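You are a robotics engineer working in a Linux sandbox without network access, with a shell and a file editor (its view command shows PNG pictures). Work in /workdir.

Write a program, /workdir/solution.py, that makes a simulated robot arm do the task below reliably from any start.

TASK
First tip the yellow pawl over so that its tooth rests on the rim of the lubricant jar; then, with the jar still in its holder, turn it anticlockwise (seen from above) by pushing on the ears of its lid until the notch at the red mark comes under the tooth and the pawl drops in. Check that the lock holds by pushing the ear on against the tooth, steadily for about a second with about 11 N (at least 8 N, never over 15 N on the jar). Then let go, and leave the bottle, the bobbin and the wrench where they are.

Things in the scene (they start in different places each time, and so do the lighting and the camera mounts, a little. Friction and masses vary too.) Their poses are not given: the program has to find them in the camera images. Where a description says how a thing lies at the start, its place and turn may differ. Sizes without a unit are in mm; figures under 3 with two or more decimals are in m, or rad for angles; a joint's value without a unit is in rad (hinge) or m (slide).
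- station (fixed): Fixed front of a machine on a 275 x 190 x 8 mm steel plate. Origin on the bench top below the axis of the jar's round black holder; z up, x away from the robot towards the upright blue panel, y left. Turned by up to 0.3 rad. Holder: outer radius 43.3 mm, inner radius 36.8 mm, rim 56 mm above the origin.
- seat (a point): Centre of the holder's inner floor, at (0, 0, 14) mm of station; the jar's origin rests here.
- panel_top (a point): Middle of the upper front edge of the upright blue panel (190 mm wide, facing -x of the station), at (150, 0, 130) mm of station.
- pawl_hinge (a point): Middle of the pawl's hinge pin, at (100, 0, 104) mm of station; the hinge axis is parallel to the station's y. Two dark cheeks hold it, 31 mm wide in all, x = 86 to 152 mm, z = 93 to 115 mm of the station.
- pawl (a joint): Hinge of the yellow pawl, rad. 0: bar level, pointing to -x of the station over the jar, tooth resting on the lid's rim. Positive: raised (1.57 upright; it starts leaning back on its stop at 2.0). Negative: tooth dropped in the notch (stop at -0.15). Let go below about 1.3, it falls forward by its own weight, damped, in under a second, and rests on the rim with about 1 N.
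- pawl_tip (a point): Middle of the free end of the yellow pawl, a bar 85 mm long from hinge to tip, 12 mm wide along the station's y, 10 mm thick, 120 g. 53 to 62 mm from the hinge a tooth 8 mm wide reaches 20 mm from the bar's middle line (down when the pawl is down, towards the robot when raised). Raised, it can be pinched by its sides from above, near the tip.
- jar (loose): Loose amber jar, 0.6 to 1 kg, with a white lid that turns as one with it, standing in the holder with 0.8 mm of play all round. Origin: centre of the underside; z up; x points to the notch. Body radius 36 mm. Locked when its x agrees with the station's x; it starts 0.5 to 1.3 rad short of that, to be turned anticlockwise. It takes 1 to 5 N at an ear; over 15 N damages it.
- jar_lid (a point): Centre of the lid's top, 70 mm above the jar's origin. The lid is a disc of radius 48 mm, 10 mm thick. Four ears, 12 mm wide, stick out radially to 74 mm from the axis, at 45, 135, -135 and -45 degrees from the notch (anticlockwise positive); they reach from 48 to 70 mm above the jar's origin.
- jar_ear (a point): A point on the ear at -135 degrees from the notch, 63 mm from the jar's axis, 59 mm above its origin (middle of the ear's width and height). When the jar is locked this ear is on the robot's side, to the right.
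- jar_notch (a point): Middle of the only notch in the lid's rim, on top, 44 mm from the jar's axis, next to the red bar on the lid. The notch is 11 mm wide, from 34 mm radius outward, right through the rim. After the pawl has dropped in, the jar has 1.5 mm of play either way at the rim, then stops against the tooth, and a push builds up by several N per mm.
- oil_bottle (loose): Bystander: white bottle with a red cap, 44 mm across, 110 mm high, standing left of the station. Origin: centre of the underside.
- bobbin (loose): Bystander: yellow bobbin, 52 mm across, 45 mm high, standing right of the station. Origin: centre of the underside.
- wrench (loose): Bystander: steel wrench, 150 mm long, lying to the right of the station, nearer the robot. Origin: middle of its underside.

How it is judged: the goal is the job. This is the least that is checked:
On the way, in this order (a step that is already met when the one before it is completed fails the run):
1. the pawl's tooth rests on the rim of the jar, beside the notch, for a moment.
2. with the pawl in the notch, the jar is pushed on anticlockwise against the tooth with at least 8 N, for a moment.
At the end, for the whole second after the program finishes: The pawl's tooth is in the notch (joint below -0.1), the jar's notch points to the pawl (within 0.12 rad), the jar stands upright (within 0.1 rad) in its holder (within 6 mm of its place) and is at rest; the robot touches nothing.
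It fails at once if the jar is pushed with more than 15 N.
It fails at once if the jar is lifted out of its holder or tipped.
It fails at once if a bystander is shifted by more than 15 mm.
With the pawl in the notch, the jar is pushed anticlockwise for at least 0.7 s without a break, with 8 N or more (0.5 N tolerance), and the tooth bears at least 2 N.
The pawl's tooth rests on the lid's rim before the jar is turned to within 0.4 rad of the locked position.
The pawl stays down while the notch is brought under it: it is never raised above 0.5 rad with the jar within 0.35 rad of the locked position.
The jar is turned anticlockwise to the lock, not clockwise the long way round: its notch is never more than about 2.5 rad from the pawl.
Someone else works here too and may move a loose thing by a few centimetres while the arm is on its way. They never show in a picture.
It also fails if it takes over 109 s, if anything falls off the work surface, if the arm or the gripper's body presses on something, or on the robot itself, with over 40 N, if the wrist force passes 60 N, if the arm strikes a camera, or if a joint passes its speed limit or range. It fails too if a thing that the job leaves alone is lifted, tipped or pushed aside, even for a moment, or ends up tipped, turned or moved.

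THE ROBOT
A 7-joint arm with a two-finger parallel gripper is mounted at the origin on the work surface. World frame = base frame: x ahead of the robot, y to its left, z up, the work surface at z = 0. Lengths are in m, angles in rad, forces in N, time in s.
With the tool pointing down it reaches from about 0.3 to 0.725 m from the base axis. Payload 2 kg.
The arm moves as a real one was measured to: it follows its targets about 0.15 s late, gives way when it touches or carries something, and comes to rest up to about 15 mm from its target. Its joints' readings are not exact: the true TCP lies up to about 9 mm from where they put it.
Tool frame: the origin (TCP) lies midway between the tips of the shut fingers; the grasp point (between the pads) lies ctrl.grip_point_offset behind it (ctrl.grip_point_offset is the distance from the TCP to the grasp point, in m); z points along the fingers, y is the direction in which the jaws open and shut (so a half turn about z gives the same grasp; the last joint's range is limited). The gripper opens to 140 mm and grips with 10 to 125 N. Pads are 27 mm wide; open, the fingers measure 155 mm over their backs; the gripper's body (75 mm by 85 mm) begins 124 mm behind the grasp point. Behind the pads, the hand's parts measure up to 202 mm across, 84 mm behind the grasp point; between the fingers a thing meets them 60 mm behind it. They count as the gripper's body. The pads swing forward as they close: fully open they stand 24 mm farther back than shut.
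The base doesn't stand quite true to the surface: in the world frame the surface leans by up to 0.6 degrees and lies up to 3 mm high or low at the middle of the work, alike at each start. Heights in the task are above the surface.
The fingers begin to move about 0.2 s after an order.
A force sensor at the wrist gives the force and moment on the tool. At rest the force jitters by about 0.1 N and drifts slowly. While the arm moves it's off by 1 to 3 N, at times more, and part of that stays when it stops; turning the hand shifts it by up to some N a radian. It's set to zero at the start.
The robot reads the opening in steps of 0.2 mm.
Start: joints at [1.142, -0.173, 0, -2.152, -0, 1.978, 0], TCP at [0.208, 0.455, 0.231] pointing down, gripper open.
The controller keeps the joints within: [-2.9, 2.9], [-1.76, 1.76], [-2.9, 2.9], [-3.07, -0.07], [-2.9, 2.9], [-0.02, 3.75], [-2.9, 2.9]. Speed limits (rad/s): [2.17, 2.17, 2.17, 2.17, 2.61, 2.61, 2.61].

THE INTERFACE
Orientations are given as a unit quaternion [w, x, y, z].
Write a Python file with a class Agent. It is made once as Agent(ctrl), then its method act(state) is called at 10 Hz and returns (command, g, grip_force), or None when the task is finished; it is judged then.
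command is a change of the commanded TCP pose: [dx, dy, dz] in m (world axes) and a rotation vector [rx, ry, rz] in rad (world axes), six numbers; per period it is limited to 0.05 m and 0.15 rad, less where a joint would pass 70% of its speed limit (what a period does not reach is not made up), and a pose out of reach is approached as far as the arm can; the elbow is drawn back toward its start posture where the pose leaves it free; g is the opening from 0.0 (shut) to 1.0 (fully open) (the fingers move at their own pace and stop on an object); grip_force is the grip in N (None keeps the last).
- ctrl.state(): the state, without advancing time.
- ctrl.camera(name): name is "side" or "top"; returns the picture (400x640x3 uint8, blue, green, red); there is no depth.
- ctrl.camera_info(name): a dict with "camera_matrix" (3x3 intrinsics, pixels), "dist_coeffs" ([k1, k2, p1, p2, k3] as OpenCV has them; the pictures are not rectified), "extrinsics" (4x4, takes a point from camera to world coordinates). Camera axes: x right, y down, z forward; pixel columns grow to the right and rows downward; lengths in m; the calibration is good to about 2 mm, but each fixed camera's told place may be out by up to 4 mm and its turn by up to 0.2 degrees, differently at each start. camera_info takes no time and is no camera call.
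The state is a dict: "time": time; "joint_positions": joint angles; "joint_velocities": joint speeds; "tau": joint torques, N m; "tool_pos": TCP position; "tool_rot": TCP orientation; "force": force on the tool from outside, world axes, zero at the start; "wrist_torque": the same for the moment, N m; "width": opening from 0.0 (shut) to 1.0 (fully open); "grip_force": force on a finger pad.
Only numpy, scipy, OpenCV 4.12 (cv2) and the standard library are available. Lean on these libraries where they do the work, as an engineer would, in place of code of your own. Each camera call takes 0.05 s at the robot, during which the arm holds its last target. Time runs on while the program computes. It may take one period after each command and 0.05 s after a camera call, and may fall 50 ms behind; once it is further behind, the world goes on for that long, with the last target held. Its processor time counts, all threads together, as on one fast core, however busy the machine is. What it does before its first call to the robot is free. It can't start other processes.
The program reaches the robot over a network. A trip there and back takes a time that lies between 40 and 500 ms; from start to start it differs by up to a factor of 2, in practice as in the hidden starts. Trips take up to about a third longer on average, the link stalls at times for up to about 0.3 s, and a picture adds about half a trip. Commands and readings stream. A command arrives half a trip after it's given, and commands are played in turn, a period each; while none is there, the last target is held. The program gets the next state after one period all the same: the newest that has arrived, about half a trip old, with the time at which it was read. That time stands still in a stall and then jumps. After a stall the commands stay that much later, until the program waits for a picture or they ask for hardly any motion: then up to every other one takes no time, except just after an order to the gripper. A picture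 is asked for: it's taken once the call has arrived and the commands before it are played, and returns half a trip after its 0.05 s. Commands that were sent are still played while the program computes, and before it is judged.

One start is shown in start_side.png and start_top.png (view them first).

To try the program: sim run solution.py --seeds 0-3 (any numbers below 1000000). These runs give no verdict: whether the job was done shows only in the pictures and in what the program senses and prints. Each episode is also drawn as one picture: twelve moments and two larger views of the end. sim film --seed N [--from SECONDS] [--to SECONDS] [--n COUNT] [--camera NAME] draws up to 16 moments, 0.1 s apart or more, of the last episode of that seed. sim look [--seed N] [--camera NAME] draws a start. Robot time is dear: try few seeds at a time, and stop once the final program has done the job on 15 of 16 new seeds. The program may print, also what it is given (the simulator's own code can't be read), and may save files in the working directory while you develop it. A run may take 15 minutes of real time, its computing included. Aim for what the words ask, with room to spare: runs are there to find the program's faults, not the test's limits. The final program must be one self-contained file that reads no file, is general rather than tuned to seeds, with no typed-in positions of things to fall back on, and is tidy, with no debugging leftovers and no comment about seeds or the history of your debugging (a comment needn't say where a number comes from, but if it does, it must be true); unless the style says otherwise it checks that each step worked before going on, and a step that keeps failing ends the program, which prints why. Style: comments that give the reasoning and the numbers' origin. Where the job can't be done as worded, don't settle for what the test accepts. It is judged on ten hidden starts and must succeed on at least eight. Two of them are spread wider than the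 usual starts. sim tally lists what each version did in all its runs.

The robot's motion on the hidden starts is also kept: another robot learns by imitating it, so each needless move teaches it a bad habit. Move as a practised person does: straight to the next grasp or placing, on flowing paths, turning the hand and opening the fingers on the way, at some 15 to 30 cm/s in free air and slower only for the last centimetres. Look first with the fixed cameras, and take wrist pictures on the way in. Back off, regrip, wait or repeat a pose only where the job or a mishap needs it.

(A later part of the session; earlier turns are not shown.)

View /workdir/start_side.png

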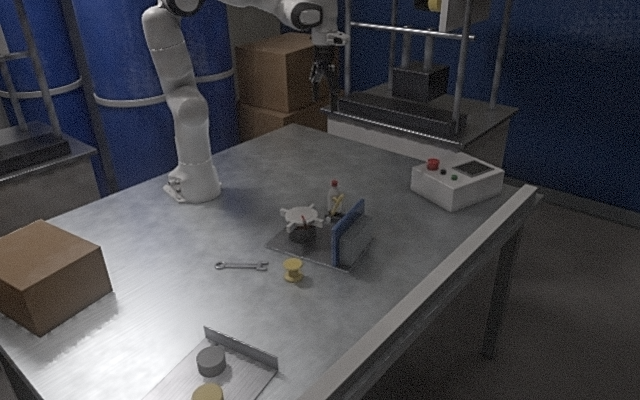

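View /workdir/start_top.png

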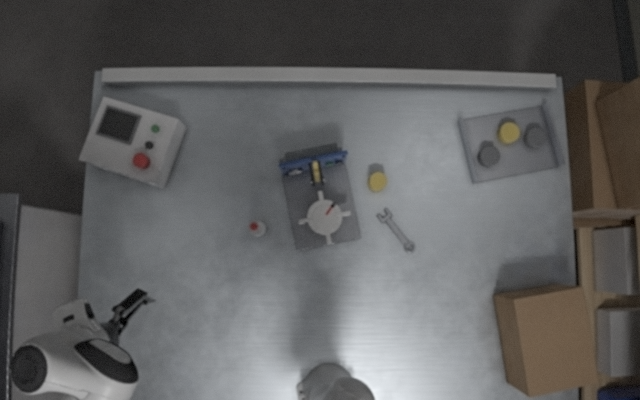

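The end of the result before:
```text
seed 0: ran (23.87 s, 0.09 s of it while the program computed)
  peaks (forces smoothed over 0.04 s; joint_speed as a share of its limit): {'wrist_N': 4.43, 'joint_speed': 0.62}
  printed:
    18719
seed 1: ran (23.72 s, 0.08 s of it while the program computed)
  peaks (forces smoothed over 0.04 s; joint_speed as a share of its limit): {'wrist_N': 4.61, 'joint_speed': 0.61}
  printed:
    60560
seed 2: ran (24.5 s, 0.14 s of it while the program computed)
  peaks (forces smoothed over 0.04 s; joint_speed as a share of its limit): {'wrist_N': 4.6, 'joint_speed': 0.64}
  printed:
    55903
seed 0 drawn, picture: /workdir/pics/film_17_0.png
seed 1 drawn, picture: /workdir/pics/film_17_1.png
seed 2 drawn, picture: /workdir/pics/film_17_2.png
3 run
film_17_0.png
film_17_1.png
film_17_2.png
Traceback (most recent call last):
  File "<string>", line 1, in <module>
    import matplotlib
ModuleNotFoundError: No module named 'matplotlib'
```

```bash
cd /workdir; cat > dev/show.py <<'E'
import pickle,sys,numpy as np
from scipy.spatial.transform import Rotation as Rot
d=pickle.load(open(sys.argv[1],'rb')); r=d['r']; st=int(sys.argv[2]) if len(sys.argv)>2 else 1
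np.set_printoptions(precision=1,suppress=True,linewidth=200,formatter={'float':lambda v:f'{v:6.1f}'})
for i,l in enumerate(d['log']):
    if i%st: continue
    R=Rot.from_quat(np.roll(l['tool_rot'],-1)).as_matrix()
    c=np.array([r['x'],r['y'],0])
    print(i,l['tag'].ljust(5),f"{l['time']:5.2f}",(l['p']-c)*1e3,(l['tool_pos']-l['p'])*1e3,f"h{l['h']:5.2f} {np.arctan2(R[1,0],R[0,0])-l['h']:6.3f}",R[:2,2]*1e3,'F',l['force'],l['wrist_torque']*100,round(l['width'],2))
E
python3 dev/show.py dev/a18719.pkl 1
```

View /workdir/pics/film_17_0.png

```text
0 go     0.00 [-363.3  481.7  230.8] [  -2.4    2.5    0.1] h 1.14 -0.001 [  -0.3   -0.6] F [   0.0    0.0    0.0] [  -0.3   -0.2   -0.5] 1.0
1 go     0.72 [-356.2  474.5  230.6] [  -9.5    9.7    0.3] h 1.14 -0.003 [  -0.3   -0.6] F [   0.0   -0.1    0.0] [  -0.1    1.1    0.8] 1.0
2 go     0.82 [-344.9  463.0  230.2] [ -20.8   21.1    0.6] h 1.15 -0.006 [  -0.3   -0.6] F [  -0.0   -0.1   -0.0] [   0.7    0.1    0.0] 1.0
3 go     0.93 [-329.8  447.7  229.8] [ -35.9   36.4    1.1] h 1.15 -0.010 [  -0.3   -0.6] F [   0.0   -0.1   -0.0] [  -0.1    0.4    0.2] 1.0
4 go     1.02 [-311.2  428.9  229.2] [ -53.9   54.9    1.6] h 1.16 -0.016 [  -0.5   -0.7] F [  -0.4    0.6   -0.0] [   9.1    8.6   -0.1] 0.99
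5 go     1.12 [-289.7  407.1  228.6] [ -70.5   73.4    1.2] h 1.16 -0.029 [  -2.7   -2.1] F [  -1.5    1.5   -0.2] [  11.8   15.2   -1.0] 0.81
6 go     1.23 [-265.5  382.6  227.8] [ -83.6   89.6   -0.1] h 1.17 -0.040 [  -7.0   -4.7] F [  -0.8    1.2   -0.5] [  15.5   11.9    0.2] 0.63
7 go     1.32 [-239.1  355.8  227.0] [ -93.4  102.6   -0.7] h 1.18 -0.049 [ -10.0   -6.7] F [  -1.6    1.1   -0.7] [  11.8    6.0   -0.6] 0.45
8 go     1.43 [-210.9  327.2  226.2] [-101.8  112.8   -0.1] h 1.18 -0.056 [ -11.1   -7.2] F [  -0.2    0.4   -1.8] [   8.1    1.8    0.3] 0.27
9 go     1.52 [-181.3  297.2  225.3] [-109.6  120.6    1.0] h 1.19 -0.062 [ -11.4   -6.7] F [  -1.1    1.5    0.3] [   6.3    2.6   -0.2] 0.1
10 go     1.62 [-150.7  266.2  224.4] [-118.6  128.4    2.0] h 1.20 -0.067 [ -11.5   -6.1] F [  -0.8    1.7    0.9] [   6.7    0.4   -0.1] 0.0
11 go     1.73 [-119.5  234.6  223.4] [-122.5  129.8    2.6] h 1.21 -0.070 [ -12.1   -5.6] F [   0.3    1.5   -0.5] [   5.2    1.2   -0.5] 0.0
12 go     1.83 [ -88.0  202.7  222.5] [-125.0  129.0    2.8] h 1.22 -0.072 [ -13.5   -5.2] F [   0.1    1.0    0.5] [   6.0   -4.5    0.1] 0.0
13 go     1.93 [ -56.8  171.1  221.5] [-132.9  130.7    2.7] h 1.23 -0.075 [ -16.0   -3.6] F [   1.5    0.8   -0.4] [   0.4   -2.4   -0.6] 0.0
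14 go     2.02 [ -26.2  140.1  220.6] [-137.6  129.2    4.0] h 1.23 -0.075 [ -14.0    4.2] F [   0.8    0.2   -0.9] [  -4.2    0.5    0.3] 0.0
15 go     2.12 [   3.4  110.1  219.7] [-141.5  130.2    5.9] h 1.24 -0.075 [  -8.2   12.4] F [  -1.3   -0.6    1.5] [  -4.9    5.1   -1.2] 0.0
16 go     2.23 [  31.6   81.5  218.8] [-136.7  122.9    7.1] h 1.25 -0.071 [   2.5   11.3] F [  -1.2   -0.6    0.8] [  -4.7    5.1   -0.2] 0.0
17 go     2.33 [  58.0   54.7  218.0] [-132.3  115.5    7.1] h 1.26 -0.067 [  11.4    1.7] F [   0.1    1.2    0.9] [  -9.2    3.3   -0.3] 0.0
18 go     2.42 [  82.2   30.2  217.3] [-126.5  108.9    6.8] h 1.26 -0.065 [  16.0   -2.3] F [  -0.2    0.0   -1.2] [  -6.9    8.9    0.4] 0.0
19 go     2.52 [ 103.7    8.4  216.7] [-117.3  101.4    6.6] h 1.27 -0.062 [  24.0   -3.2] F [  -1.8   -0.6   -0.1] [  -4.1    8.6   -1.5] 0.0
20 go     2.62 [ 122.3  -10.4  216.1] [-104.4   92.0    6.3] h 1.27 -0.059 [  36.7   -4.6] F [   0.4   -0.8   -0.1] [  -4.6    6.4   -0.6] 0.0
21 go     2.73 [ 137.4  -25.7  215.6] [ -90.6   80.3    5.5] h 1.28 -0.056 [  45.5   -8.0] F [   1.2    0.8   -1.7] [  -3.9    7.3    0.3] 0.0
22 go     2.83 [ 148.7  -37.2  215.3] [ -77.1   66.1    4.8] h 1.28 -0.052 [  46.5  -12.7] F [  -0.1    0.2    0.2] [  -7.1    9.4    0.3] 0.0
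23 go     2.92 [ 155.8  -44.3  215.1] [ -62.2   50.7    4.2] h 1.28 -0.047 [  44.7  -16.9] F [   1.6   -0.9   -0.2] [  -7.8    7.5   -0.4] 0.0
24 go     3.02 [ 158.2  -46.8  215.0] [ -47.0   36.3    3.3] h 1.28 -0.041 [  41.5  -19.3] F [  -0.3   -2.5    1.3] [  -6.3    5.6    0.1] 0.0
25 go     3.12 [ 158.2  -46.8  212.1] [ -30.7   21.2    4.7] h 1.28 -0.034 [  36.6  -20.6] F [   0.9   -0.2   -0.5] [  -3.4    4.7    0.2] 0.0
26 go     3.22 [ 158.2  -46.8  204.5] [ -17.9    9.1   10.5] h 1.28 -0.028 [  30.7  -20.8] F [   0.1   -1.4    0.6] [  -4.9    1.9   -0.1] 0.0
27 go     3.33 [ 158.2  -46.8  194.1] [  -8.0    0.2   19.2] h 1.28 -0.024 [  24.1  -20.0] F [   1.3   -1.6   -0.4] [  -9.5   -0.1   -0.2] 0.0
28 go     3.42 [ 158.2  -46.8  182.9] [  -2.7   -2.8   29.3] h 1.28 -0.021 [  19.2  -16.1] F [  -0.0   -0.7    0.2] [  -9.4   -0.3   -1.9] 0.0
29 go     3.52 [ 158.2  -46.8  172.5] [  -0.0   -1.3   37.8] h 1.28 -0.018 [  16.4   -8.9] F [   0.4    0.1    0.0] [  -0.9    2.2    0.0] 0.0
30 go     3.62 [ 158.2  -46.8  164.9] [   0.2    2.0   40.8] h 1.28 -0.014 [  11.8   -0.3] F [  -0.4   -0.3   -0.4] [  -0.5    0.8   -0.4] 0.0
31 go     3.73 [ 158.2  -46.8  162.0] [  -1.8    4.4   35.9] h 1.28 -0.012 [   0.8    7.2] F [  -0.7    0.2    0.6] [   0.7   -2.3   -1.7] 0.0
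32 go     3.82 [ 158.2  -46.8  162.0] [  -4.8    4.9   25.7] h 1.28 -0.011 [ -12.5   10.8] F [   0.8    0.1    0.0] [  -3.1    2.8    0.5] 0.0
33 go     3.92 [ 158.2  -46.8  162.0] [  -5.6    4.2   12.9] h 1.28 -0.010 [ -18.6   11.4] F [  -0.7    0.4   -0.9] [  -5.5    1.6    1.2] 0.0
34 go     4.02 [ 158.2  -46.8  162.0] [  -5.5    4.0    4.1] h 1.28 -0.008 [ -19.9   11.2] F [  -0.4    0.9   -0.6] [  -4.3   -3.2   -0.3] 0.0
35 go     4.12 [ 158.2  -46.8  162.0] [  -5.1    4.0   -1.2] h 1.28 -0.005 [ -19.3   10.6] F [  -0.1   -0.6   -1.0] [  -4.0   -0.6    0.3] 0.0
36 go     4.22 [ 158.2  -46.8  162.0] [  -4.2    3.9   -2.2] h 1.28 -0.001 [ -17.4   10.0] F [   0.2   -0.0    0.4] [  -2.3   -3.1   -0.0] 0.0
37 go     4.33 [ 158.2  -46.8  162.0] [  -3.6    3.6   -2.8] h 1.28  0.002 [ -16.3    9.5] F [  -0.3    0.1   -0.4] [  -3.8   -2.9    1.5] 0.0
38 go     4.42 [ 158.2  -46.8  162.0] [  -3.4    3.4   -3.4] h 1.28  0.004 [ -16.1    9.3] F [  -0.5    0.1   -0.4] [  -3.9   -2.2   -0.5] 0.0
39 go     4.53 [ 158.2  -46.8  162.0] [  -3.2    3.2   -4.0] h 1.28  0.007 [ -16.1    9.4] F [  -0.1    0.2   -0.1] [  -5.5   -1.4    2.2] 0.0
40 go     4.62 [ 158.2  -46.8  162.0] [  -3.1    3.2   -4.2] h 1.28  0.008 [ -16.1    9.5] F [  -0.3   -0.1   -0.1] [  -4.0    1.2    0.9] 0.0
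41 go     4.72 [ 158.2  -46.8  162.0] [  -3.1    3.3   -4.1] h 1.28  0.008 [ -16.0    9.6] F [  -0.2    0.1    0.0] [  -4.4   -0.1    0.2] 0.0
42 tip    4.83 [ 156.2  -46.2  162.0] [  -1.1    2.8   -3.9] h 1.28  0.009 [ -15.9    9.7] F [  -0.4    0.1   -0.2] [  -3.5   -0.8    0.3] 0.0
43 tip    5.53 [ 150.8  -44.6  162.0] [   4.4    1.6   -3.7] h 1.28  0.009 [ -15.7   11.4] F [  -0.3   -0.1   -0.1] [  -5.7   -1.5   -0.3] 0.0
44 tip    5.63 [ 142.5  -42.2  162.0] [  12.7   -0.9   -3.7] h 1.28  0.009 [ -15.7   11.3] F [  -0.4   -0.0   -0.0] [  -4.1   -1.6   -0.3] 0.0
45 tip    5.73 [ 132.1  -39.1  162.0] [  23.0   -4.0   -3.7] h 1.28  0.009 [ -15.7   11.1] F [  -0.1   -0.2    0.2] [  -6.4   -0.9    0.3] 0.0
46 tip    5.83 [ 120.3  -35.6  162.0] [  34.7   -7.5   -3.4] h 1.28  0.009 [ -15.7   10.1] F [   0.0   -0.0   -0.1] [  -5.2   -4.1   -0.6] 0.0
47 tip    5.93 [ 107.9  -31.9  162.0] [  45.5  -10.7   -3.3] h 1.28  0.008 [ -16.6    9.4] F [   0.9    0.1    0.3] [  -6.4   -8.3   -0.6] 0.0
48 tip    6.02 [  95.4  -28.2  162.0] [  54.3  -13.3   -3.6] h 1.28  0.007 [ -18.3    9.1] F [   0.2    0.3    0.0] [  -4.5   -8.4   -0.6] 0.0
49 tip    6.13 [  83.6  -24.8  162.0] [  57.5  -14.1   -3.4] h 1.28  0.006 [ -21.3   10.4] F [  -0.4   -0.3   -0.2] [  -6.6   -7.1   -0.6] 0.0
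50 tip    6.23 [  73.3  -21.7  162.0] [  59.7  -14.5   -1.9] h 1.28  0.006 [ -19.4   11.4] F [   1.2   -1.1    3.4] [ -29.1  -60.8    1.0] -0.0
51 tip    6.33 [  65.0  -19.2  162.0] [  58.7  -14.1    1.5] h 1.28  0.006 [ -15.0   12.2] F [   1.0   -1.2    4.1] [ -24.7  -47.8   -0.4] -0.0
52 tip    6.43 [  59.5  -17.6  162.0] [  51.3  -11.8    3.9] h 1.28  0.006 [ -16.3   14.4] F [   0.3   -0.7    3.4] [ -23.8  -29.5    0.3] -0.0
53 tip    6.53 [  57.5  -17.0  162.0] [  40.0   -8.2    3.4] h 1.28  0.006 [ -21.0   17.1] F [  -0.3   -1.4    1.2] [ -20.6  -26.6    0.2] -0.0
54 over   6.63 [  56.1  -16.2  161.3] [  26.6   -4.4    0.9] h 1.26  0.032 [ -26.8   19.0] F [  -0.1   -0.1   -0.4] [ -11.9  -17.5    1.8] -0.0
55 over   6.72 [  52.0  -13.8  159.5] [  20.2   -3.4    0.5] h 1.19  0.104 [ -29.8   20.0] F [   0.0    0.1   -0.1] [  -4.1   -2.3   -0.5] -0.0
56 over   6.83 [  45.8  -10.2  156.6] [  17.1   -4.3    2.9] h 1.07  0.215 [ -30.2   20.6] F [  -0.3   -0.1   -0.2] [  -4.4    3.4    0.8] -0.0
57 over   6.92 [  37.7   -5.5  152.9] [  20.6   -7.8    7.4] h 0.93  0.357 [ -27.8   20.5] F [  -1.1    0.5    0.6] [  -3.6    3.5    0.5] -0.0
58 over   7.03 [  28.2    0.1  148.5] [  27.2  -12.4   11.8] h 0.76  0.509 [ -25.0   20.8] F [   0.2   -0.7    0.4] [  -7.3   -4.0    2.2] -0.0
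59 over   7.12 [  17.7    6.2  143.7] [  35.3  -17.3   14.8] h 0.58  0.653 [ -24.9   21.6] F [  -0.3    0.3    1.3] [  -9.7   -4.8    1.8] -0.0
60 over   7.23 [   6.6   12.6  138.6] [  41.6  -20.5   15.9] h 0.38  0.762 [ -27.3   22.3] F [   0.2    0.9   -0.4] [ -10.8   -8.0    1.0] -0.0
61 over   7.33 [  -4.7   19.2  133.4] [  46.4  -21.9   16.8] h 0.18  0.847 [ -30.2   22.6] F [   0.9   -0.7   -0.1] [  -9.2   -8.6    0.8] 0.0
62 over   7.43 [ -15.7   25.7  128.3] [  49.1  -21.9   17.5] h-0.02  0.910 [ -32.8   21.9] F [   0.1    0.8    0.0] [  -7.9   -8.3   -1.3] -0.0
63 over   7.53 [ -26.2   31.8  123.5] [  49.4  -21.4   17.9] h-0.20  0.953 [ -34.9   20.8] F [   0.6    0.8   -0.2] [  -5.6   -5.5   -0.6] -0.0
64 over   7.63 [ -35.7   37.3  119.1] [  47.6  -20.4   17.4] h-0.37  0.974 [ -36.6   19.5] F [  -0.3    0.1   -0.5] [  -3.8   -1.5    0.2] -0.0
65 over   7.73 [ -43.8   42.0  115.4] [  43.9  -18.8   15.9] h-0.51  0.968 [ -37.9   18.2] F [  -0.3    1.1    0.2] [  -3.5   -2.1   -1.1] -0.0
66 over   7.83 [ -50.1   45.7  112.5] [  38.4  -16.3   13.5] h-0.62  0.929 [ -38.6   16.8] F [   0.7    0.8   -0.0] [  -1.9   -2.0   -0.7] 0.0
67 over   7.92 [ -54.1   48.0  110.7] [  32.1  -13.4   10.8] h-0.70  0.864 [ -38.8   15.5] F [  -0.2    1.4    1.1] [  -4.2    1.3   -1.0] -0.0
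68 over   8.03 [ -55.6   48.9  110.0] [  22.2   -8.6    6.5] h-0.72  0.727 [ -38.4   14.1] F [   0.2   -0.9   -0.7] [   0.7    1.3   -1.9] -0.0
69 over   8.13 [ -55.6   48.9  110.0] [  13.1   -4.3    2.6] h-0.72  0.581 [ -37.5   13.0] F [  -0.4   -0.8   -0.4] [   0.6    4.5   -1.7] -0.0
70 over   8.23 [ -55.6   48.9  110.0] [   5.7   -1.0   -0.4] h-0.72  0.455 [ -36.1   12.1] F [  -0.1   -0.5    0.5] [   1.3    7.4   -2.0] -0.0
71 over   8.33 [ -55.6   48.9  110.0] [   0.5    1.2   -2.3] h-0.72  0.359 [ -34.0   11.7] F [   0.2   -1.8    0.4] [   2.0    8.4   -3.3] -0.0
72 over   8.43 [ -55.6   48.9  110.0] [  -2.0    2.3   -3.0] h-0.72  0.305 [ -31.7   11.6] F [  -0.1   -0.8    0.1] [   3.4    7.1   -3.2] -0.0
73 over   8.53 [ -55.6   48.9  110.0] [  -2.7    2.7   -2.9] h-0.72  0.276 [ -28.9   12.0] F [   0.4   -0.3   -0.3] [   0.1    4.8   -1.7] -0.0
74 over   8.62 [ -55.6   48.9  110.0] [  -2.5    2.7   -2.6] h-0.72  0.266 [ -27.5   12.1] F [   0.4   -1.2   -0.3] [  -0.0    3.3   -2.1] -0.0
75 over   8.73 [ -55.6   48.9  110.0] [  -2.3    2.8   -2.6] h-0.72  0.261 [ -26.9   12.1] F [   0.6   -0.7   -0.1] [   0.9    2.4   -1.3] -0.0
76 over   8.82 [ -55.6   48.9  110.0] [  -2.2    3.0   -2.6] h-0.72  0.259 [ -26.9   12.1] F [   0.4   -0.6   -0.3] [   1.3    5.1   -0.2] -0.0
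77 over   8.93 [ -55.6   48.9  110.0] [  -2.3    3.3   -2.6] h-0.72  0.259 [ -26.8   12.1] F [   0.1   -0.7   -0.0] [   2.0    4.2   -0.8] -0.0
78 over   9.03 [ -55.6   48.9  110.0] [  -2.3    3.6   -2.6] h-0.72  0.259 [ -26.8   12.1] F [   0.2   -0.9    0.1] [   1.7    4.9    0.6] -0.0
79 arc    9.13 [ -55.6   48.9  110.0] [  -2.3    3.9   -2.6] h-0.72  0.259 [ -26.8   12.1] F [   0.2   -0.9   -0.0] [   2.6    4.2   -0.8] -0.0
80 arc    9.88 [ -57.5   46.6  110.0] [  -0.4    6.2   -2.6] h-0.68  0.219 [ -26.8   12.3] F [   0.3   -0.9   -0.1] [   0.7    4.5   -0.2] -0.0
81 arc    9.97 [ -59.3   44.3  110.0] [   1.5    8.5   -2.6] h-0.64  0.179 [ -26.8   12.3] F [   0.3   -1.0   -0.0] [  -0.0    3.6   -1.7] -0.0
82 arc   10.07 [ -61.0   41.9  110.0] [   3.2   11.0   -2.6] h-0.60  0.139 [ -26.8   12.3] F [   0.2   -1.0    0.1] [  -0.5    2.9   -0.7] -0.0
83 arc   10.18 [ -62.6   39.4  110.0] [   4.7   13.3   -2.7] h-0.56  0.099 [ -26.9   12.1] F [   0.5   -0.7    0.0] [   2.1    1.5   -1.6] -0.0
84 arc   10.27 [ -64.2   36.9  110.0] [   5.5   14.6   -3.0] h-0.52  0.066 [ -27.8    9.6] F [   0.1   -0.8   -0.3] [   2.7    1.2   -2.3] -0.0
85 arc   10.38 [ -65.6   34.3  110.0] [   5.2   14.6   -3.5] h-0.48  0.053 [ -28.9    8.2] F [   0.4   -0.7   -0.4] [   4.4    2.9   -1.1] -0.0
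86 arc   10.47 [ -66.9   31.6  110.0] [   4.8   14.4   -3.5] h-0.44  0.047 [ -29.2    8.3] F [   0.9   -0.4    0.1] [   3.1    2.9    0.0] -0.0
87 arc   10.57 [ -68.1   28.9  110.0] [   4.3   14.4   -3.2] h-0.40  0.044 [ -29.0    8.8] F [   0.4   -0.9    0.4] [   1.6    2.0   -0.6] -0.0
88 arc   10.68 [ -69.2   26.2  110.0] [   3.7   14.7   -3.0] h-0.36  0.043 [ -28.6    9.2] F [   0.6   -0.9    0.8] [   1.0    3.7   -1.7] -0.0
89 arc   10.76 [ -70.2   23.4  110.0] [   3.5   15.5   -2.9] h-0.32  0.037 [ -28.4    9.4] F [  -0.3   -1.1    0.7] [   2.2    4.0    0.0] -0.0
90 arc   10.87 [ -71.1   20.6  110.0] [   2.9   15.7   -2.9] h-0.28  0.040 [ -28.1    9.6] F [  -0.3   -1.0   -0.1] [   2.4    4.0   -0.4] -0.0
91 arc   10.97 [ -71.8   17.7  110.0] [   2.3   15.7   -3.0] h-0.24  0.043 [ -27.9    9.8] F [   0.6   -0.8   -0.0] [  -0.5    2.4   -0.8] -0.0
92 arc   11.07 [ -72.5   14.8  110.0] [   1.9   16.0   -3.0] h-0.20  0.043 [ -27.7    9.9] F [   0.3   -0.4   -0.8] [  -0.5    5.5   -0.3] -0.0
93 arc   11.18 [ -73.0   11.9  110.0] [   1.5   16.2   -2.9] h-0.16  0.043 [ -27.4   10.1] F [  -0.4   -0.2   -0.3] [   0.4    3.3    0.7] -0.0
94 arc   11.28 [ -73.5    9.0  110.0] [   1.0   16.4   -2.9] h-0.12  0.043 [ -27.2   10.3] F [  -0.3   -0.4    0.2] [  -0.5    3.9    0.9] 0.0
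95 arc   11.38 [ -73.8    6.0  110.0] [   0.5   16.7   -2.9] h-0.08  0.043 [ -26.9   10.4] F [   0.4   -0.8    0.0] [  -0.4    3.7   -1.0] 0.0
96 arc   11.46 [ -73.9    3.1  110.0] [   0.2   17.3   -2.9] h-0.04  0.037 [ -26.7   10.5] F [   0.8   -0.8   -0.7] [   0.1    4.2   -1.1] -0.0
97 arc   11.57 [ -74.0    0.1  110.0] [  -0.4   17.0   -2.8] h-0.00  0.044 [ -26.3   10.7] F [   0.6   -0.3    0.0] [  -1.2    1.6   -1.3] -0.0
98 arc   11.68 [ -73.9   -2.8  110.0] [  -0.9   17.2   -2.8] h 0.04  0.044 [ -26.1   10.8] F [   0.3   -1.0    0.3] [  -2.0    1.9   -0.2] -0.0
99 arc   11.78 [ -73.8   -5.8  110.0] [  -1.3   17.3   -2.8] h 0.08  0.044 [ -25.8   11.0] F [   0.3   -0.6    0.2] [  -0.9    3.0   -1.5] -0.0
100 arc   11.88 [ -73.5   -8.7  110.0] [  -1.8   17.5   -2.8] h 0.12  0.043 [ -25.5   11.1] F [   0.0   -0.8   -0.2] [  -2.2    2.9   -1.4] -0.0
101 arc   11.97 [ -73.1  -11.7  110.0] [  -2.2   17.8   -2.8] h 0.16  0.042 [ -25.2   11.2] F [   0.6   -0.7   -0.3] [  -2.1    2.9    0.5] -0.0
102 arc   12.07 [ -72.5  -14.6  110.0] [  -2.8   17.9   -2.7] h 0.20  0.041 [ -24.9   11.3] F [   0.7    0.1   -0.2] [  -2.1    1.5   -0.7] -0.0
103 arc   12.18 [ -71.9  -17.5  110.0] [  -3.4   18.0   -2.7] h 0.24  0.041 [ -24.4   11.4] F [   0.4   -0.2   -0.7] [  -2.5    2.5    0.0] -0.0
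104 arc   12.27 [ -71.2  -20.3  110.0] [  -4.2   18.2   -2.7] h 0.28  0.038 [ -23.8   11.5] F [  -0.2    0.4   -0.4] [  -1.2    3.8   -0.5] 0.0
105 rest  12.38 [ -71.2  -20.3  110.0] [  -4.1   15.0   -2.6] h 0.28  0.081 [ -22.9   11.6] F [   0.1   -0.0   -0.3] [  -2.1    2.4   -0.7] -0.0
106 rest  12.47 [ -71.2  -20.3  110.0] [  -4.0   12.1   -2.5] h 0.28  0.121 [ -21.9   11.7] F [  -0.0    0.3    0.4] [  -1.8    0.9   -1.5] 0.0
107 rest  12.57 [ -71.2  -20.3  110.0] [  -3.8    9.3   -2.4] h 0.28  0.161 [ -20.8   11.7] F [   0.4    0.7   -0.1] [  -2.5    1.8    0.2] -0.0
108 rest  12.68 [ -71.2  -20.3  110.0] [  -3.7    6.6   -2.3] h 0.28  0.199 [ -19.6   11.7] F [  -0.0   -0.5   -0.3] [  -5.7    2.6    0.6] -0.0
109 rest  12.78 [ -71.2  -20.3  110.0] [  -3.7    5.2   -2.3] h 0.28  0.218 [ -19.2   11.8] F [   0.4    0.1   -0.3] [  -5.1    3.4   -0.4] -0.0
110 rest  12.88 [ -71.2  -20.3  110.0] [  -3.7    5.0   -2.3] h 0.28  0.226 [ -19.1   11.8] F [   0.3    0.0    0.1] [  -3.2    1.7   -0.2] -0.0
111 rest  12.96 [ -71.2  -20.3  110.0] [  -3.7    5.0   -2.3] h 0.28  0.229 [ -19.1   11.8] F [   0.5   -0.3    0.2] [  -3.5    0.8   -0.4] 0.0
112 rest  13.07 [ -71.2  -20.3  110.0] [  -3.7    5.0   -2.3] h 0.28  0.231 [ -19.1   11.8] F [   0.6   -0.1   -0.1] [  -3.7    2.1   -0.3] 0.0
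113 rest  13.17 [ -71.2  -20.3  110.0] [  -3.7    5.0   -2.3] h 0.28  0.232 [ -19.1   11.8] F [   0.4   -0.0    0.2] [  -3.9    2.4   -1.3] -0.0
114 rest  13.27 [ -71.2  -20.3  110.0] [  -3.7    5.0   -2.3] h 0.28  0.232 [ -19.1   11.8] F [   0.4   -0.1   -0.0] [  -3.6    1.9   -1.8] 0.0
115 slow  13.38 [ -71.2  -20.3  110.0] [  -3.7    4.8   -2.3] h 0.28  0.232 [ -19.1   11.8] F [   0.3   -0.1    0.0] [  -3.4    2.3   -0.2] -0.0
116 slow  14.09 [ -71.0  -20.8  110.0] [  -3.8    5.2   -2.3] h 0.28  0.232 [ -19.1   11.6] F [   0.1   -0.1    0.0] [  -3.3    4.4   -0.6] -0.0
117 slow  14.19 [ -70.9  -21.3  110.0] [  -4.0    5.7   -2.3] h 0.28  0.232 [ -19.1   11.6] F [   0.1   -0.2    0.1] [  -4.0    2.6    0.2] 0.0
118 slow  14.29 [ -70.7  -21.8  110.0] [  -4.1    6.2   -2.3] h 0.28  0.232 [ -19.1   11.6] F [   0.1   -0.0    0.0] [  -3.4    2.4    0.5] -0.0
119 slow  14.39 [ -70.6  -22.3  110.0] [  -4.3    6.7   -2.3] h 0.28  0.232 [ -19.1   11.6] F [   0.1   -0.1    0.0] [  -2.5    4.2   -0.4] -0.0
120 slow  14.49 [ -70.4  -22.8  110.0] [  -4.4    6.9   -2.3] h 0.28  0.232 [ -19.0   11.6] F [   0.2   -0.0    0.1] [  -2.4    2.8   -0.3] -0.0
121 slow  14.59 [ -70.2  -23.3  110.0] [  -4.6    6.9   -2.3] h 0.28  0.232 [ -18.8   11.6] F [   0.1   -0.1   -0.2] [  -3.5    3.2    0.4] -0.0
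122 slow  14.68 [ -70.1  -23.8  110.0] [  -4.7    6.8   -2.3] h 0.28  0.232 [ -18.5   11.5] F [   0.2    0.0   -0.2] [  -4.2    3.6    1.1] -0.0
123 slow  14.79 [ -69.9  -24.3  110.0] [  -4.8    6.7   -2.2] h 0.28  0.232 [ -18.3   11.5] F [   0.3   -0.1   -0.1] [  -3.3    1.7   -1.0] 0.0
124 slow  14.89 [ -69.7  -24.8  110.0] [  -4.9    6.7   -2.2] h 0.28  0.232 [ -18.0   11.5] F [   0.2   -0.3   -0.1] [  -2.6    2.5   -0.3] -0.0
125 slow  14.99 [ -69.6  -25.3  110.0] [  -5.1    6.8   -2.2] h 0.28  0.232 [ -17.8   11.4] F [   0.2   -0.0   -0.0] [  -2.4    3.1    0.4] -0.0
126 slow  15.09 [ -69.4  -25.7  110.0] [  -5.2    6.8   -2.2] h 0.28  0.232 [ -17.5   11.4] F [  -0.0    0.1    0.1] [  -2.9    3.6   -0.6] -0.0
127 slow  15.19 [ -69.2  -26.2  110.0] [  -5.3    6.8   -2.1] h 0.28  0.232 [ -17.2   11.3] F [   0.3   -0.0    0.2] [  -2.3    4.2    0.9] 0.0
128 slow  15.28 [ -69.0  -26.7  110.0] [  -5.5    6.8   -2.1] h 0.28  0.232 [ -17.0   11.3] F [   0.2   -0.1   -0.0] [  -4.2    3.4    0.1] -0.0
129 slow  15.39 [ -68.8  -27.2  110.0] [  -5.6    6.8   -2.0] h 0.28  0.232 [ -16.7   11.3] F [   0.2   -0.4    0.0] [  -3.2    4.3   -0.1] 0.0
130 slow  15.49 [ -68.6  -27.7  110.0] [  -5.6    6.8   -1.8] h 0.28  0.232 [ -16.4   11.2] F [  -0.1   -0.2    0.0] [  -5.0    4.1    0.2] 0.0
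131 slow  15.58 [ -68.4  -28.2  110.0] [  -5.7    6.8   -1.7] h 0.28  0.232 [ -16.1   11.2] F [   0.3   -0.5   -0.2] [  -3.8    3.9   -0.4] -0.0
132 slow  15.69 [ -68.2  -28.6  110.0] [  -5.8    6.8   -1.6] h 0.28  0.232 [ -15.7   11.2] F [   0.6   -0.1   -0.3] [  -2.7    2.7   -0.5] -0.0
133 slow  15.78 [ -68.0  -29.1  110.0] [  -5.9    6.8   -1.5] h 0.28  0.232 [ -15.5   11.1] F [   0.6    0.2   -0.2] [  -3.6    2.3   -0.3] -0.0
134 slow  15.88 [ -67.8  -29.6  110.0] [  -6.0    6.8   -1.3] h 0.28  0.232 [ -15.2   11.1] F [   0.4    0.1   -0.2] [  -1.6    4.3   -0.2] -0.0
135 slow  15.99 [ -67.6  -30.1  110.0] [  -6.1    6.8   -1.2] h 0.28  0.232 [ -14.8   11.0] F [   0.1    0.2   -0.1] [  -3.4    4.1    0.6] -0.0
136 slow  16.09 [ -67.4  -30.5  110.0] [  -6.2    6.8   -1.1] h 0.28  0.232 [ -14.5   11.0] F [   0.3    0.3    0.0] [  -2.4    3.0   -0.6] -0.0
137 slow  16.19 [ -67.2  -31.0  110.0] [  -6.2    6.8   -0.9] h 0.28  0.232 [ -14.2   11.0] F [   0.5    0.0   -0.3] [  -3.4    2.2   -0.3] -0.0
138 slow  16.27 [ -67.0  -31.5  110.0] [  -6.4    6.9   -0.8] h 0.28  0.232 [ -13.9   10.9] F [   0.3   -0.1    0.1] [  -1.5    4.6   -0.4] -0.0
139 slow  16.39 [ -66.8  -31.9  110.0] [  -6.4    6.8   -0.6] h 0.28  0.232 [ -13.5   10.9] F [  -0.2   -0.2    0.1] [  -3.3    5.0   -0.7] -0.0
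140 slow  16.49 [ -66.5  -32.4  110.0] [  -6.5    6.8   -0.5] h 0.28  0.232 [ -13.2   10.8] F [   0.3    0.1   -0.1] [  -3.3    3.2   -0.0] -0.0
141 slow  16.58 [ -66.3  -32.9  110.0] [  -6.6    6.9   -0.4] h 0.28  0.232 [ -12.8   10.8] F [   0.3    0.1   -0.1] [  -2.6    2.7    0.3] -0.0
142 slow  16.69 [ -66.1  -33.3  110.0] [  -6.7    6.8   -0.2] h 0.28  0.232 [ -12.5   10.8] F [  -0.1    0.3   -0.2] [  -2.1    6.0   -0.9] -0.0
143 slow  16.79 [ -65.8  -33.8  110.0] [  -6.8    6.9   -0.1] h 0.28  0.232 [ -12.1   10.7] F [   0.2    0.0   -0.5] [  -1.3    5.0   -0.3] 0.0
144 slow  16.89 [ -65.6  -34.3  110.0] [  -6.9    6.9    0.1] h 0.28  0.232 [ -11.7   10.7] F [   0.6   -0.2   -0.1] [  -2.9    3.7   -0.2] -0.0
145 slow  16.99 [ -65.4  -34.7  110.0] [  -7.0    6.9    0.2] h 0.28  0.232 [ -11.4   10.6] F [   0.4   -0.4   -0.1] [  -4.4    3.5   -0.1] -0.0
146 slow  17.09 [ -65.1  -35.2  110.0] [  -7.1    6.9    0.4] h 0.28  0.232 [ -11.0   10.6] F [   0.4   -0.1    0.3] [  -1.8    4.9   -1.1] -0.0
147 slow  17.19 [ -64.9  -35.6  110.0] [  -7.2    6.9    0.5] h 0.28  0.232 [ -10.7   10.5] F [   0.4   -0.1   -0.1] [  -3.3    5.3   -1.0] -0.0
148 slow  17.28 [ -64.6  -36.1  110.0] [  -7.3    6.9    0.7] h 0.28  0.232 [ -10.3   10.5] F [   0.2   -0.1   -0.1] [  -3.2    4.2   -1.0] -0.0
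149 slow  17.39 [ -64.4  -36.5  110.0] [  -7.4    6.9    0.9] h 0.28  0.232 [  -9.9   10.4] F [   0.4   -0.4   -0.1] [  -3.7    5.3   -0.1] -0.0
150 slow  17.49 [ -64.1  -37.0  110.0] [  -7.5    6.9    1.0] h 0.28  0.232 [  -9.5   10.4] F [   0.2   -0.5   -0.4] [  -5.8    4.2    0.6] -0.0
151 slow  17.57 [ -63.8  -37.4  110.0] [  -7.7    7.0    1.2] h 0.28  0.232 [  -9.2   10.3] F [  -0.0   -0.3   -0.7] [  -5.7    5.4   -1.0] 0.0
152 slow  17.69 [ -63.6  -37.9  110.0] [  -7.7    6.9    1.4] h 0.28  0.232 [  -8.8   10.3] F [  -0.2   -0.2   -0.4] [  -4.1    7.3   -0.2] -0.0
153 slow  17.79 [ -63.3  -38.3  110.0] [  -7.8    6.9    1.4] h 0.28  0.232 [  -8.5   10.2] F [  -0.1   -0.0   -0.1] [  -3.0    5.9    0.5] -0.0
154 slow  17.89 [ -63.0  -38.8  110.0] [  -7.8    6.9    1.5] h 0.28  0.232 [  -8.3   10.2] F [   0.2    0.4   -0.3] [  -3.7    4.5    0.6] -0.0
155 slow  17.99 [ -62.8  -39.2  110.0] [  -7.8    6.9    1.4] h 0.28  0.232 [  -8.3   10.1] F [   0.2    0.1   -0.0] [  -1.7    4.7   -1.4] -0.0
156 slow  18.09 [ -62.5  -39.6  110.0] [  -7.8    6.9    1.4] h 0.28  0.232 [  -8.2   10.1] F [   0.2   -0.0    0.2] [  -2.5    4.9    0.5] -0.0
157 slow  18.19 [ -62.2  -40.1  110.0] [  -7.7    6.9    1.4] h 0.28  0.232 [  -8.0   10.0] F [   0.1   -0.3   -0.2] [  -3.5    4.5   -1.4] -0.0
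158 rest  18.27 [ -62.2  -40.1  110.0] [  -7.5    6.5    1.3] h 0.28  0.232 [  -7.9   10.0] F [   0.2   -0.2   -0.2] [  -4.0    5.4   -0.5] -0.0
159 rest  18.39 [ -62.2  -40.1  110.0] [  -7.1    6.0    1.3] h 0.28  0.232 [  -7.7    9.9] F [   0.3   -0.3    0.1] [  -4.4    4.6    0.3] -0.0
160 rest  18.49 [ -62.2  -40.1  110.0] [  -6.8    5.5    1.4] h 0.28  0.232 [  -7.6    9.9] F [   0.4   -0.2    0.2] [  -2.8    4.2    0.7] -0.0
161 rest  18.59 [ -62.2  -40.1  110.0] [  -6.5    5.1    1.3] h 0.28  0.232 [  -7.4    9.8] F [   0.2   -0.1    0.3] [  -3.2    6.2    0.2] -0.0
162 rest  18.69 [ -62.2  -40.1  110.0] [  -6.3    4.9    1.3] h 0.28  0.232 [  -7.4    9.8] F [   0.1   -0.1   -0.0] [  -1.9    6.9    0.4] -0.0
163 rest  18.79 [ -62.2  -40.1  110.0] [  -6.2    4.9    1.2] h 0.28  0.232 [  -7.5    9.8] F [   0.3   -0.1    0.0] [  -2.3    5.5    1.9] -0.0
164 rest  18.89 [ -62.2  -40.1  110.0] [  -6.2    5.0    1.2] h 0.28  0.233 [  -7.5    9.8] F [   0.3   -0.1   -0.0] [  -2.6    5.2   -0.7] -0.0
165 rest  18.99 [ -62.2  -40.1  110.0] [  -6.2    5.0    1.2] h 0.28  0.233 [  -7.5    9.7] F [   0.3   -0.2   -0.1] [  -3.5    5.5   -0.8] -0.0
166 rest  19.09 [ -62.2  -40.1  110.0] [  -6.2    5.0    1.2] h 0.28  0.233 [  -7.5    9.7] F [   0.3   -0.3   -0.2] [  -3.5    4.0   -0.8] 0.0
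167 rest  19.19 [ -62.2  -40.1  110.0] [  -6.2    5.0    1.2] h 0.28  0.233 [  -7.5    9.7] F [   0.3   -0.1   -0.1] [  -3.6    6.3    0.0] -0.0
168 back  19.28 [ -62.2  -40.1  110.0] [  -6.2    5.0    1.2] h 0.28  0.233 [  -7.5    9.7] F [   0.2   -0.1   -0.0] [  -3.7    5.5   -0.0] -0.0
169 back  19.39 [ -62.6  -39.5  110.0] [  -5.8    4.3    1.2] h 0.28  0.233 [  -7.5    9.7] F [   0.3   -0.1   -0.1] [  -2.5    4.6   -1.0] -0.0
170 back  19.49 [ -63.0  -38.8  110.0] [  -5.4    3.7    1.2] h 0.28  0.233 [  -7.5    9.7] F [   0.4   -0.3   -0.1] [  -2.7    5.2    0.1] -0.0
171 back  19.59 [ -63.4  -38.2  110.0] [  -5.0    3.1    1.2] h 0.28  0.233 [  -7.5    9.7] F [   0.3   -0.1   -0.1] [  -4.6    5.3   -0.2] -0.0
172 back  19.69 [ -63.8  -37.6  110.0] [  -4.6    2.5    1.2] h 0.28  0.233 [  -7.5    9.7] F [   0.4   -0.2   -0.1] [  -4.8    5.5    0.4] -0.0
173 back  19.78 [ -64.1  -36.9  110.0] [  -4.2    2.1    1.2] h 0.28  0.233 [  -7.5    9.7] F [   0.4   -0.2   -0.0] [  -3.0    4.6    0.8] -0.0
174 back  19.89 [ -64.5  -36.3  110.0] [  -3.8    2.0    1.2] h 0.28  0.234 [  -7.5    9.7] F [   0.0   -0.2   -0.2] [  -2.8    4.5   -0.3] -0.0
175 back  19.99 [ -64.9  -35.6  110.0] [  -3.4    2.0    1.2] h 0.28  0.236 [  -7.5    9.6] F [   0.5   -0.0    0.1] [  -1.9    4.4   -0.6] 0.0
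176 back  20.09 [ -65.2  -35.0  110.0] [  -2.9    1.9    1.2] h 0.28  0.237 [  -7.5    9.6] F [   0.5    0.1    0.0] [  -0.4    5.5   -0.3] -0.0
177 back  20.19 [ -65.6  -34.3  110.0] [  -2.5    1.7    1.2] h 0.28  0.238 [  -7.5    9.6] F [   0.4    0.0    0.2] [  -3.1    5.1   -1.6] -0.0
178 back  20.28 [ -65.9  -33.7  110.0] [  -2.1    1.5    1.2] h 0.28  0.239 [  -7.6    9.6] F [   0.2   -0.3    0.0] [  -4.1    4.0    0.3] -0.0
179 back  20.39 [ -66.2  -33.0  110.0] [  -1.7    1.4    1.2] h 0.28  0.240 [  -7.6    9.6] F [   0.3   -0.2    0.1] [  -3.3    6.3   -0.5] -0.0
180 back  20.49 [ -66.6  -32.3  110.0] [  -1.3    1.3    1.2] h 0.28  0.241 [  -7.6    9.5] F [   0.3   -0.2   -0.2] [  -3.5    3.0   -0.3] -0.0
181 back  20.59 [ -66.9  -31.7  110.0] [  -1.0    1.1    1.2] h 0.28  0.242 [  -7.6    9.5] F [   0.8   -0.1   -0.2] [  -2.1    4.2   -1.1] -0.0
182 back  20.69 [ -67.2  -31.0  110.0] [  -0.6    1.0    1.2] h 0.28  0.243 [  -7.6    9.5] F [   0.8   -0.1   -0.2] [  -2.7    2.9   -0.3] -0.0
183 back  20.79 [ -67.5  -30.3  110.0] [  -0.4    0.9    1.1] h 0.28  0.244 [  -7.9    9.5] F [   0.3   -0.2    0.1] [  -1.7    5.2    0.6] -0.0
184 back  20.89 [ -67.8  -29.7  110.0] [  -0.3    0.8    0.9] h 0.28  0.245 [  -8.5    9.6] F [   0.3   -0.4   -0.1] [  -2.7    4.3    0.3] -0.0
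185 back  20.99 [ -68.1  -29.0  110.0] [  -0.3    0.6    0.6] h 0.28  0.246 [  -9.0    9.6] F [   0.1   -0.3    0.1] [  -2.8    4.3   -0.5] -0.0
186 back  21.08 [ -68.4  -28.3  110.0] [  -0.2    0.5    0.4] h 0.28  0.247 [  -9.5    9.6] F [   0.4   -0.3    0.0] [  -2.8    6.4   -0.2] -0.0
187 back  21.19 [ -68.7  -27.6  110.0] [  -0.1    0.4    0.2] h 0.28  0.248 [ -10.0    9.7] F [   0.4   -0.1    0.3] [  -1.7    5.4    0.1] -0.0
188 back  21.29 [ -68.9  -26.9  110.0] [  -0.0    0.3    0.0] h 0.28  0.249 [ -10.5    9.7] F [   0.2    0.3   -0.0] [  -2.2    4.8    0.1] -0.0
189 rest  21.38 [ -68.9  -26.9  110.0] [  -0.2    0.8   -0.2] h 0.28  0.250 [ -10.9    9.7] F [   0.1    0.1    0.2] [  -1.3    4.1    0.1] -0.0
190 rest  21.49 [ -68.9  -26.9  110.0] [  -0.4    1.4   -0.4] h 0.28  0.251 [ -11.4    9.8] F [   0.0    0.2   -0.2] [  -1.5    4.2   -0.4] -0.0
191 rest  21.57 [ -68.9  -26.9  110.0] [  -0.5    1.9   -0.5] h 0.28  0.252 [ -11.8    9.8] F [   0.3    0.3   -0.3] [  -2.8    2.8   -1.1] -0.0
192 rest  21.69 [ -68.9  -26.9  110.0] [  -0.7    2.5   -0.7] h 0.28  0.253 [ -12.3    9.8] F [   0.1    0.2   -0.2] [  -1.7    4.9   -0.6] -0.0
193 rest  21.79 [ -68.9  -26.9  110.0] [  -0.8    2.8   -0.8] h 0.28  0.254 [ -12.5    9.8] F [   0.4    0.4   -0.2] [  -1.9    3.6   -0.6] -0.0
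194 rest  21.89 [ -68.9  -26.9  110.0] [  -0.8    2.8   -0.8] h 0.28  0.254 [ -12.5    9.8] F [   0.4    0.2   -0.3] [  -1.6    5.0   -0.6] -0.0
195 rest  21.99 [ -68.9  -26.9  110.0] [  -0.8    2.8   -0.8] h 0.28  0.254 [ -12.5    9.8] F [   0.4    0.1   -0.0] [  -2.8    3.9   -0.8] -0.0
196 rest  22.07 [ -68.9  -26.9  110.0] [  -0.8    2.8   -0.8] h 0.28  0.254 [ -12.5    9.8] F [   0.4    0.1   -0.1] [  -4.2    3.4   -0.4] -0.0
197 rest  22.18 [ -68.9  -26.9  110.0] [  -0.8    2.8   -0.8] h 0.28  0.254 [ -12.5    9.8] F [   0.4    0.2   -0.2] [  -1.5    3.6    0.2] -0.0
198 rest  22.29 [ -68.9  -26.9  110.0] [  -0.8    2.8   -0.8] h 0.28  0.254 [ -12.5    9.8] F [   0.4    0.1   -0.2] [  -2.1    4.6    0.1] -0.0
```

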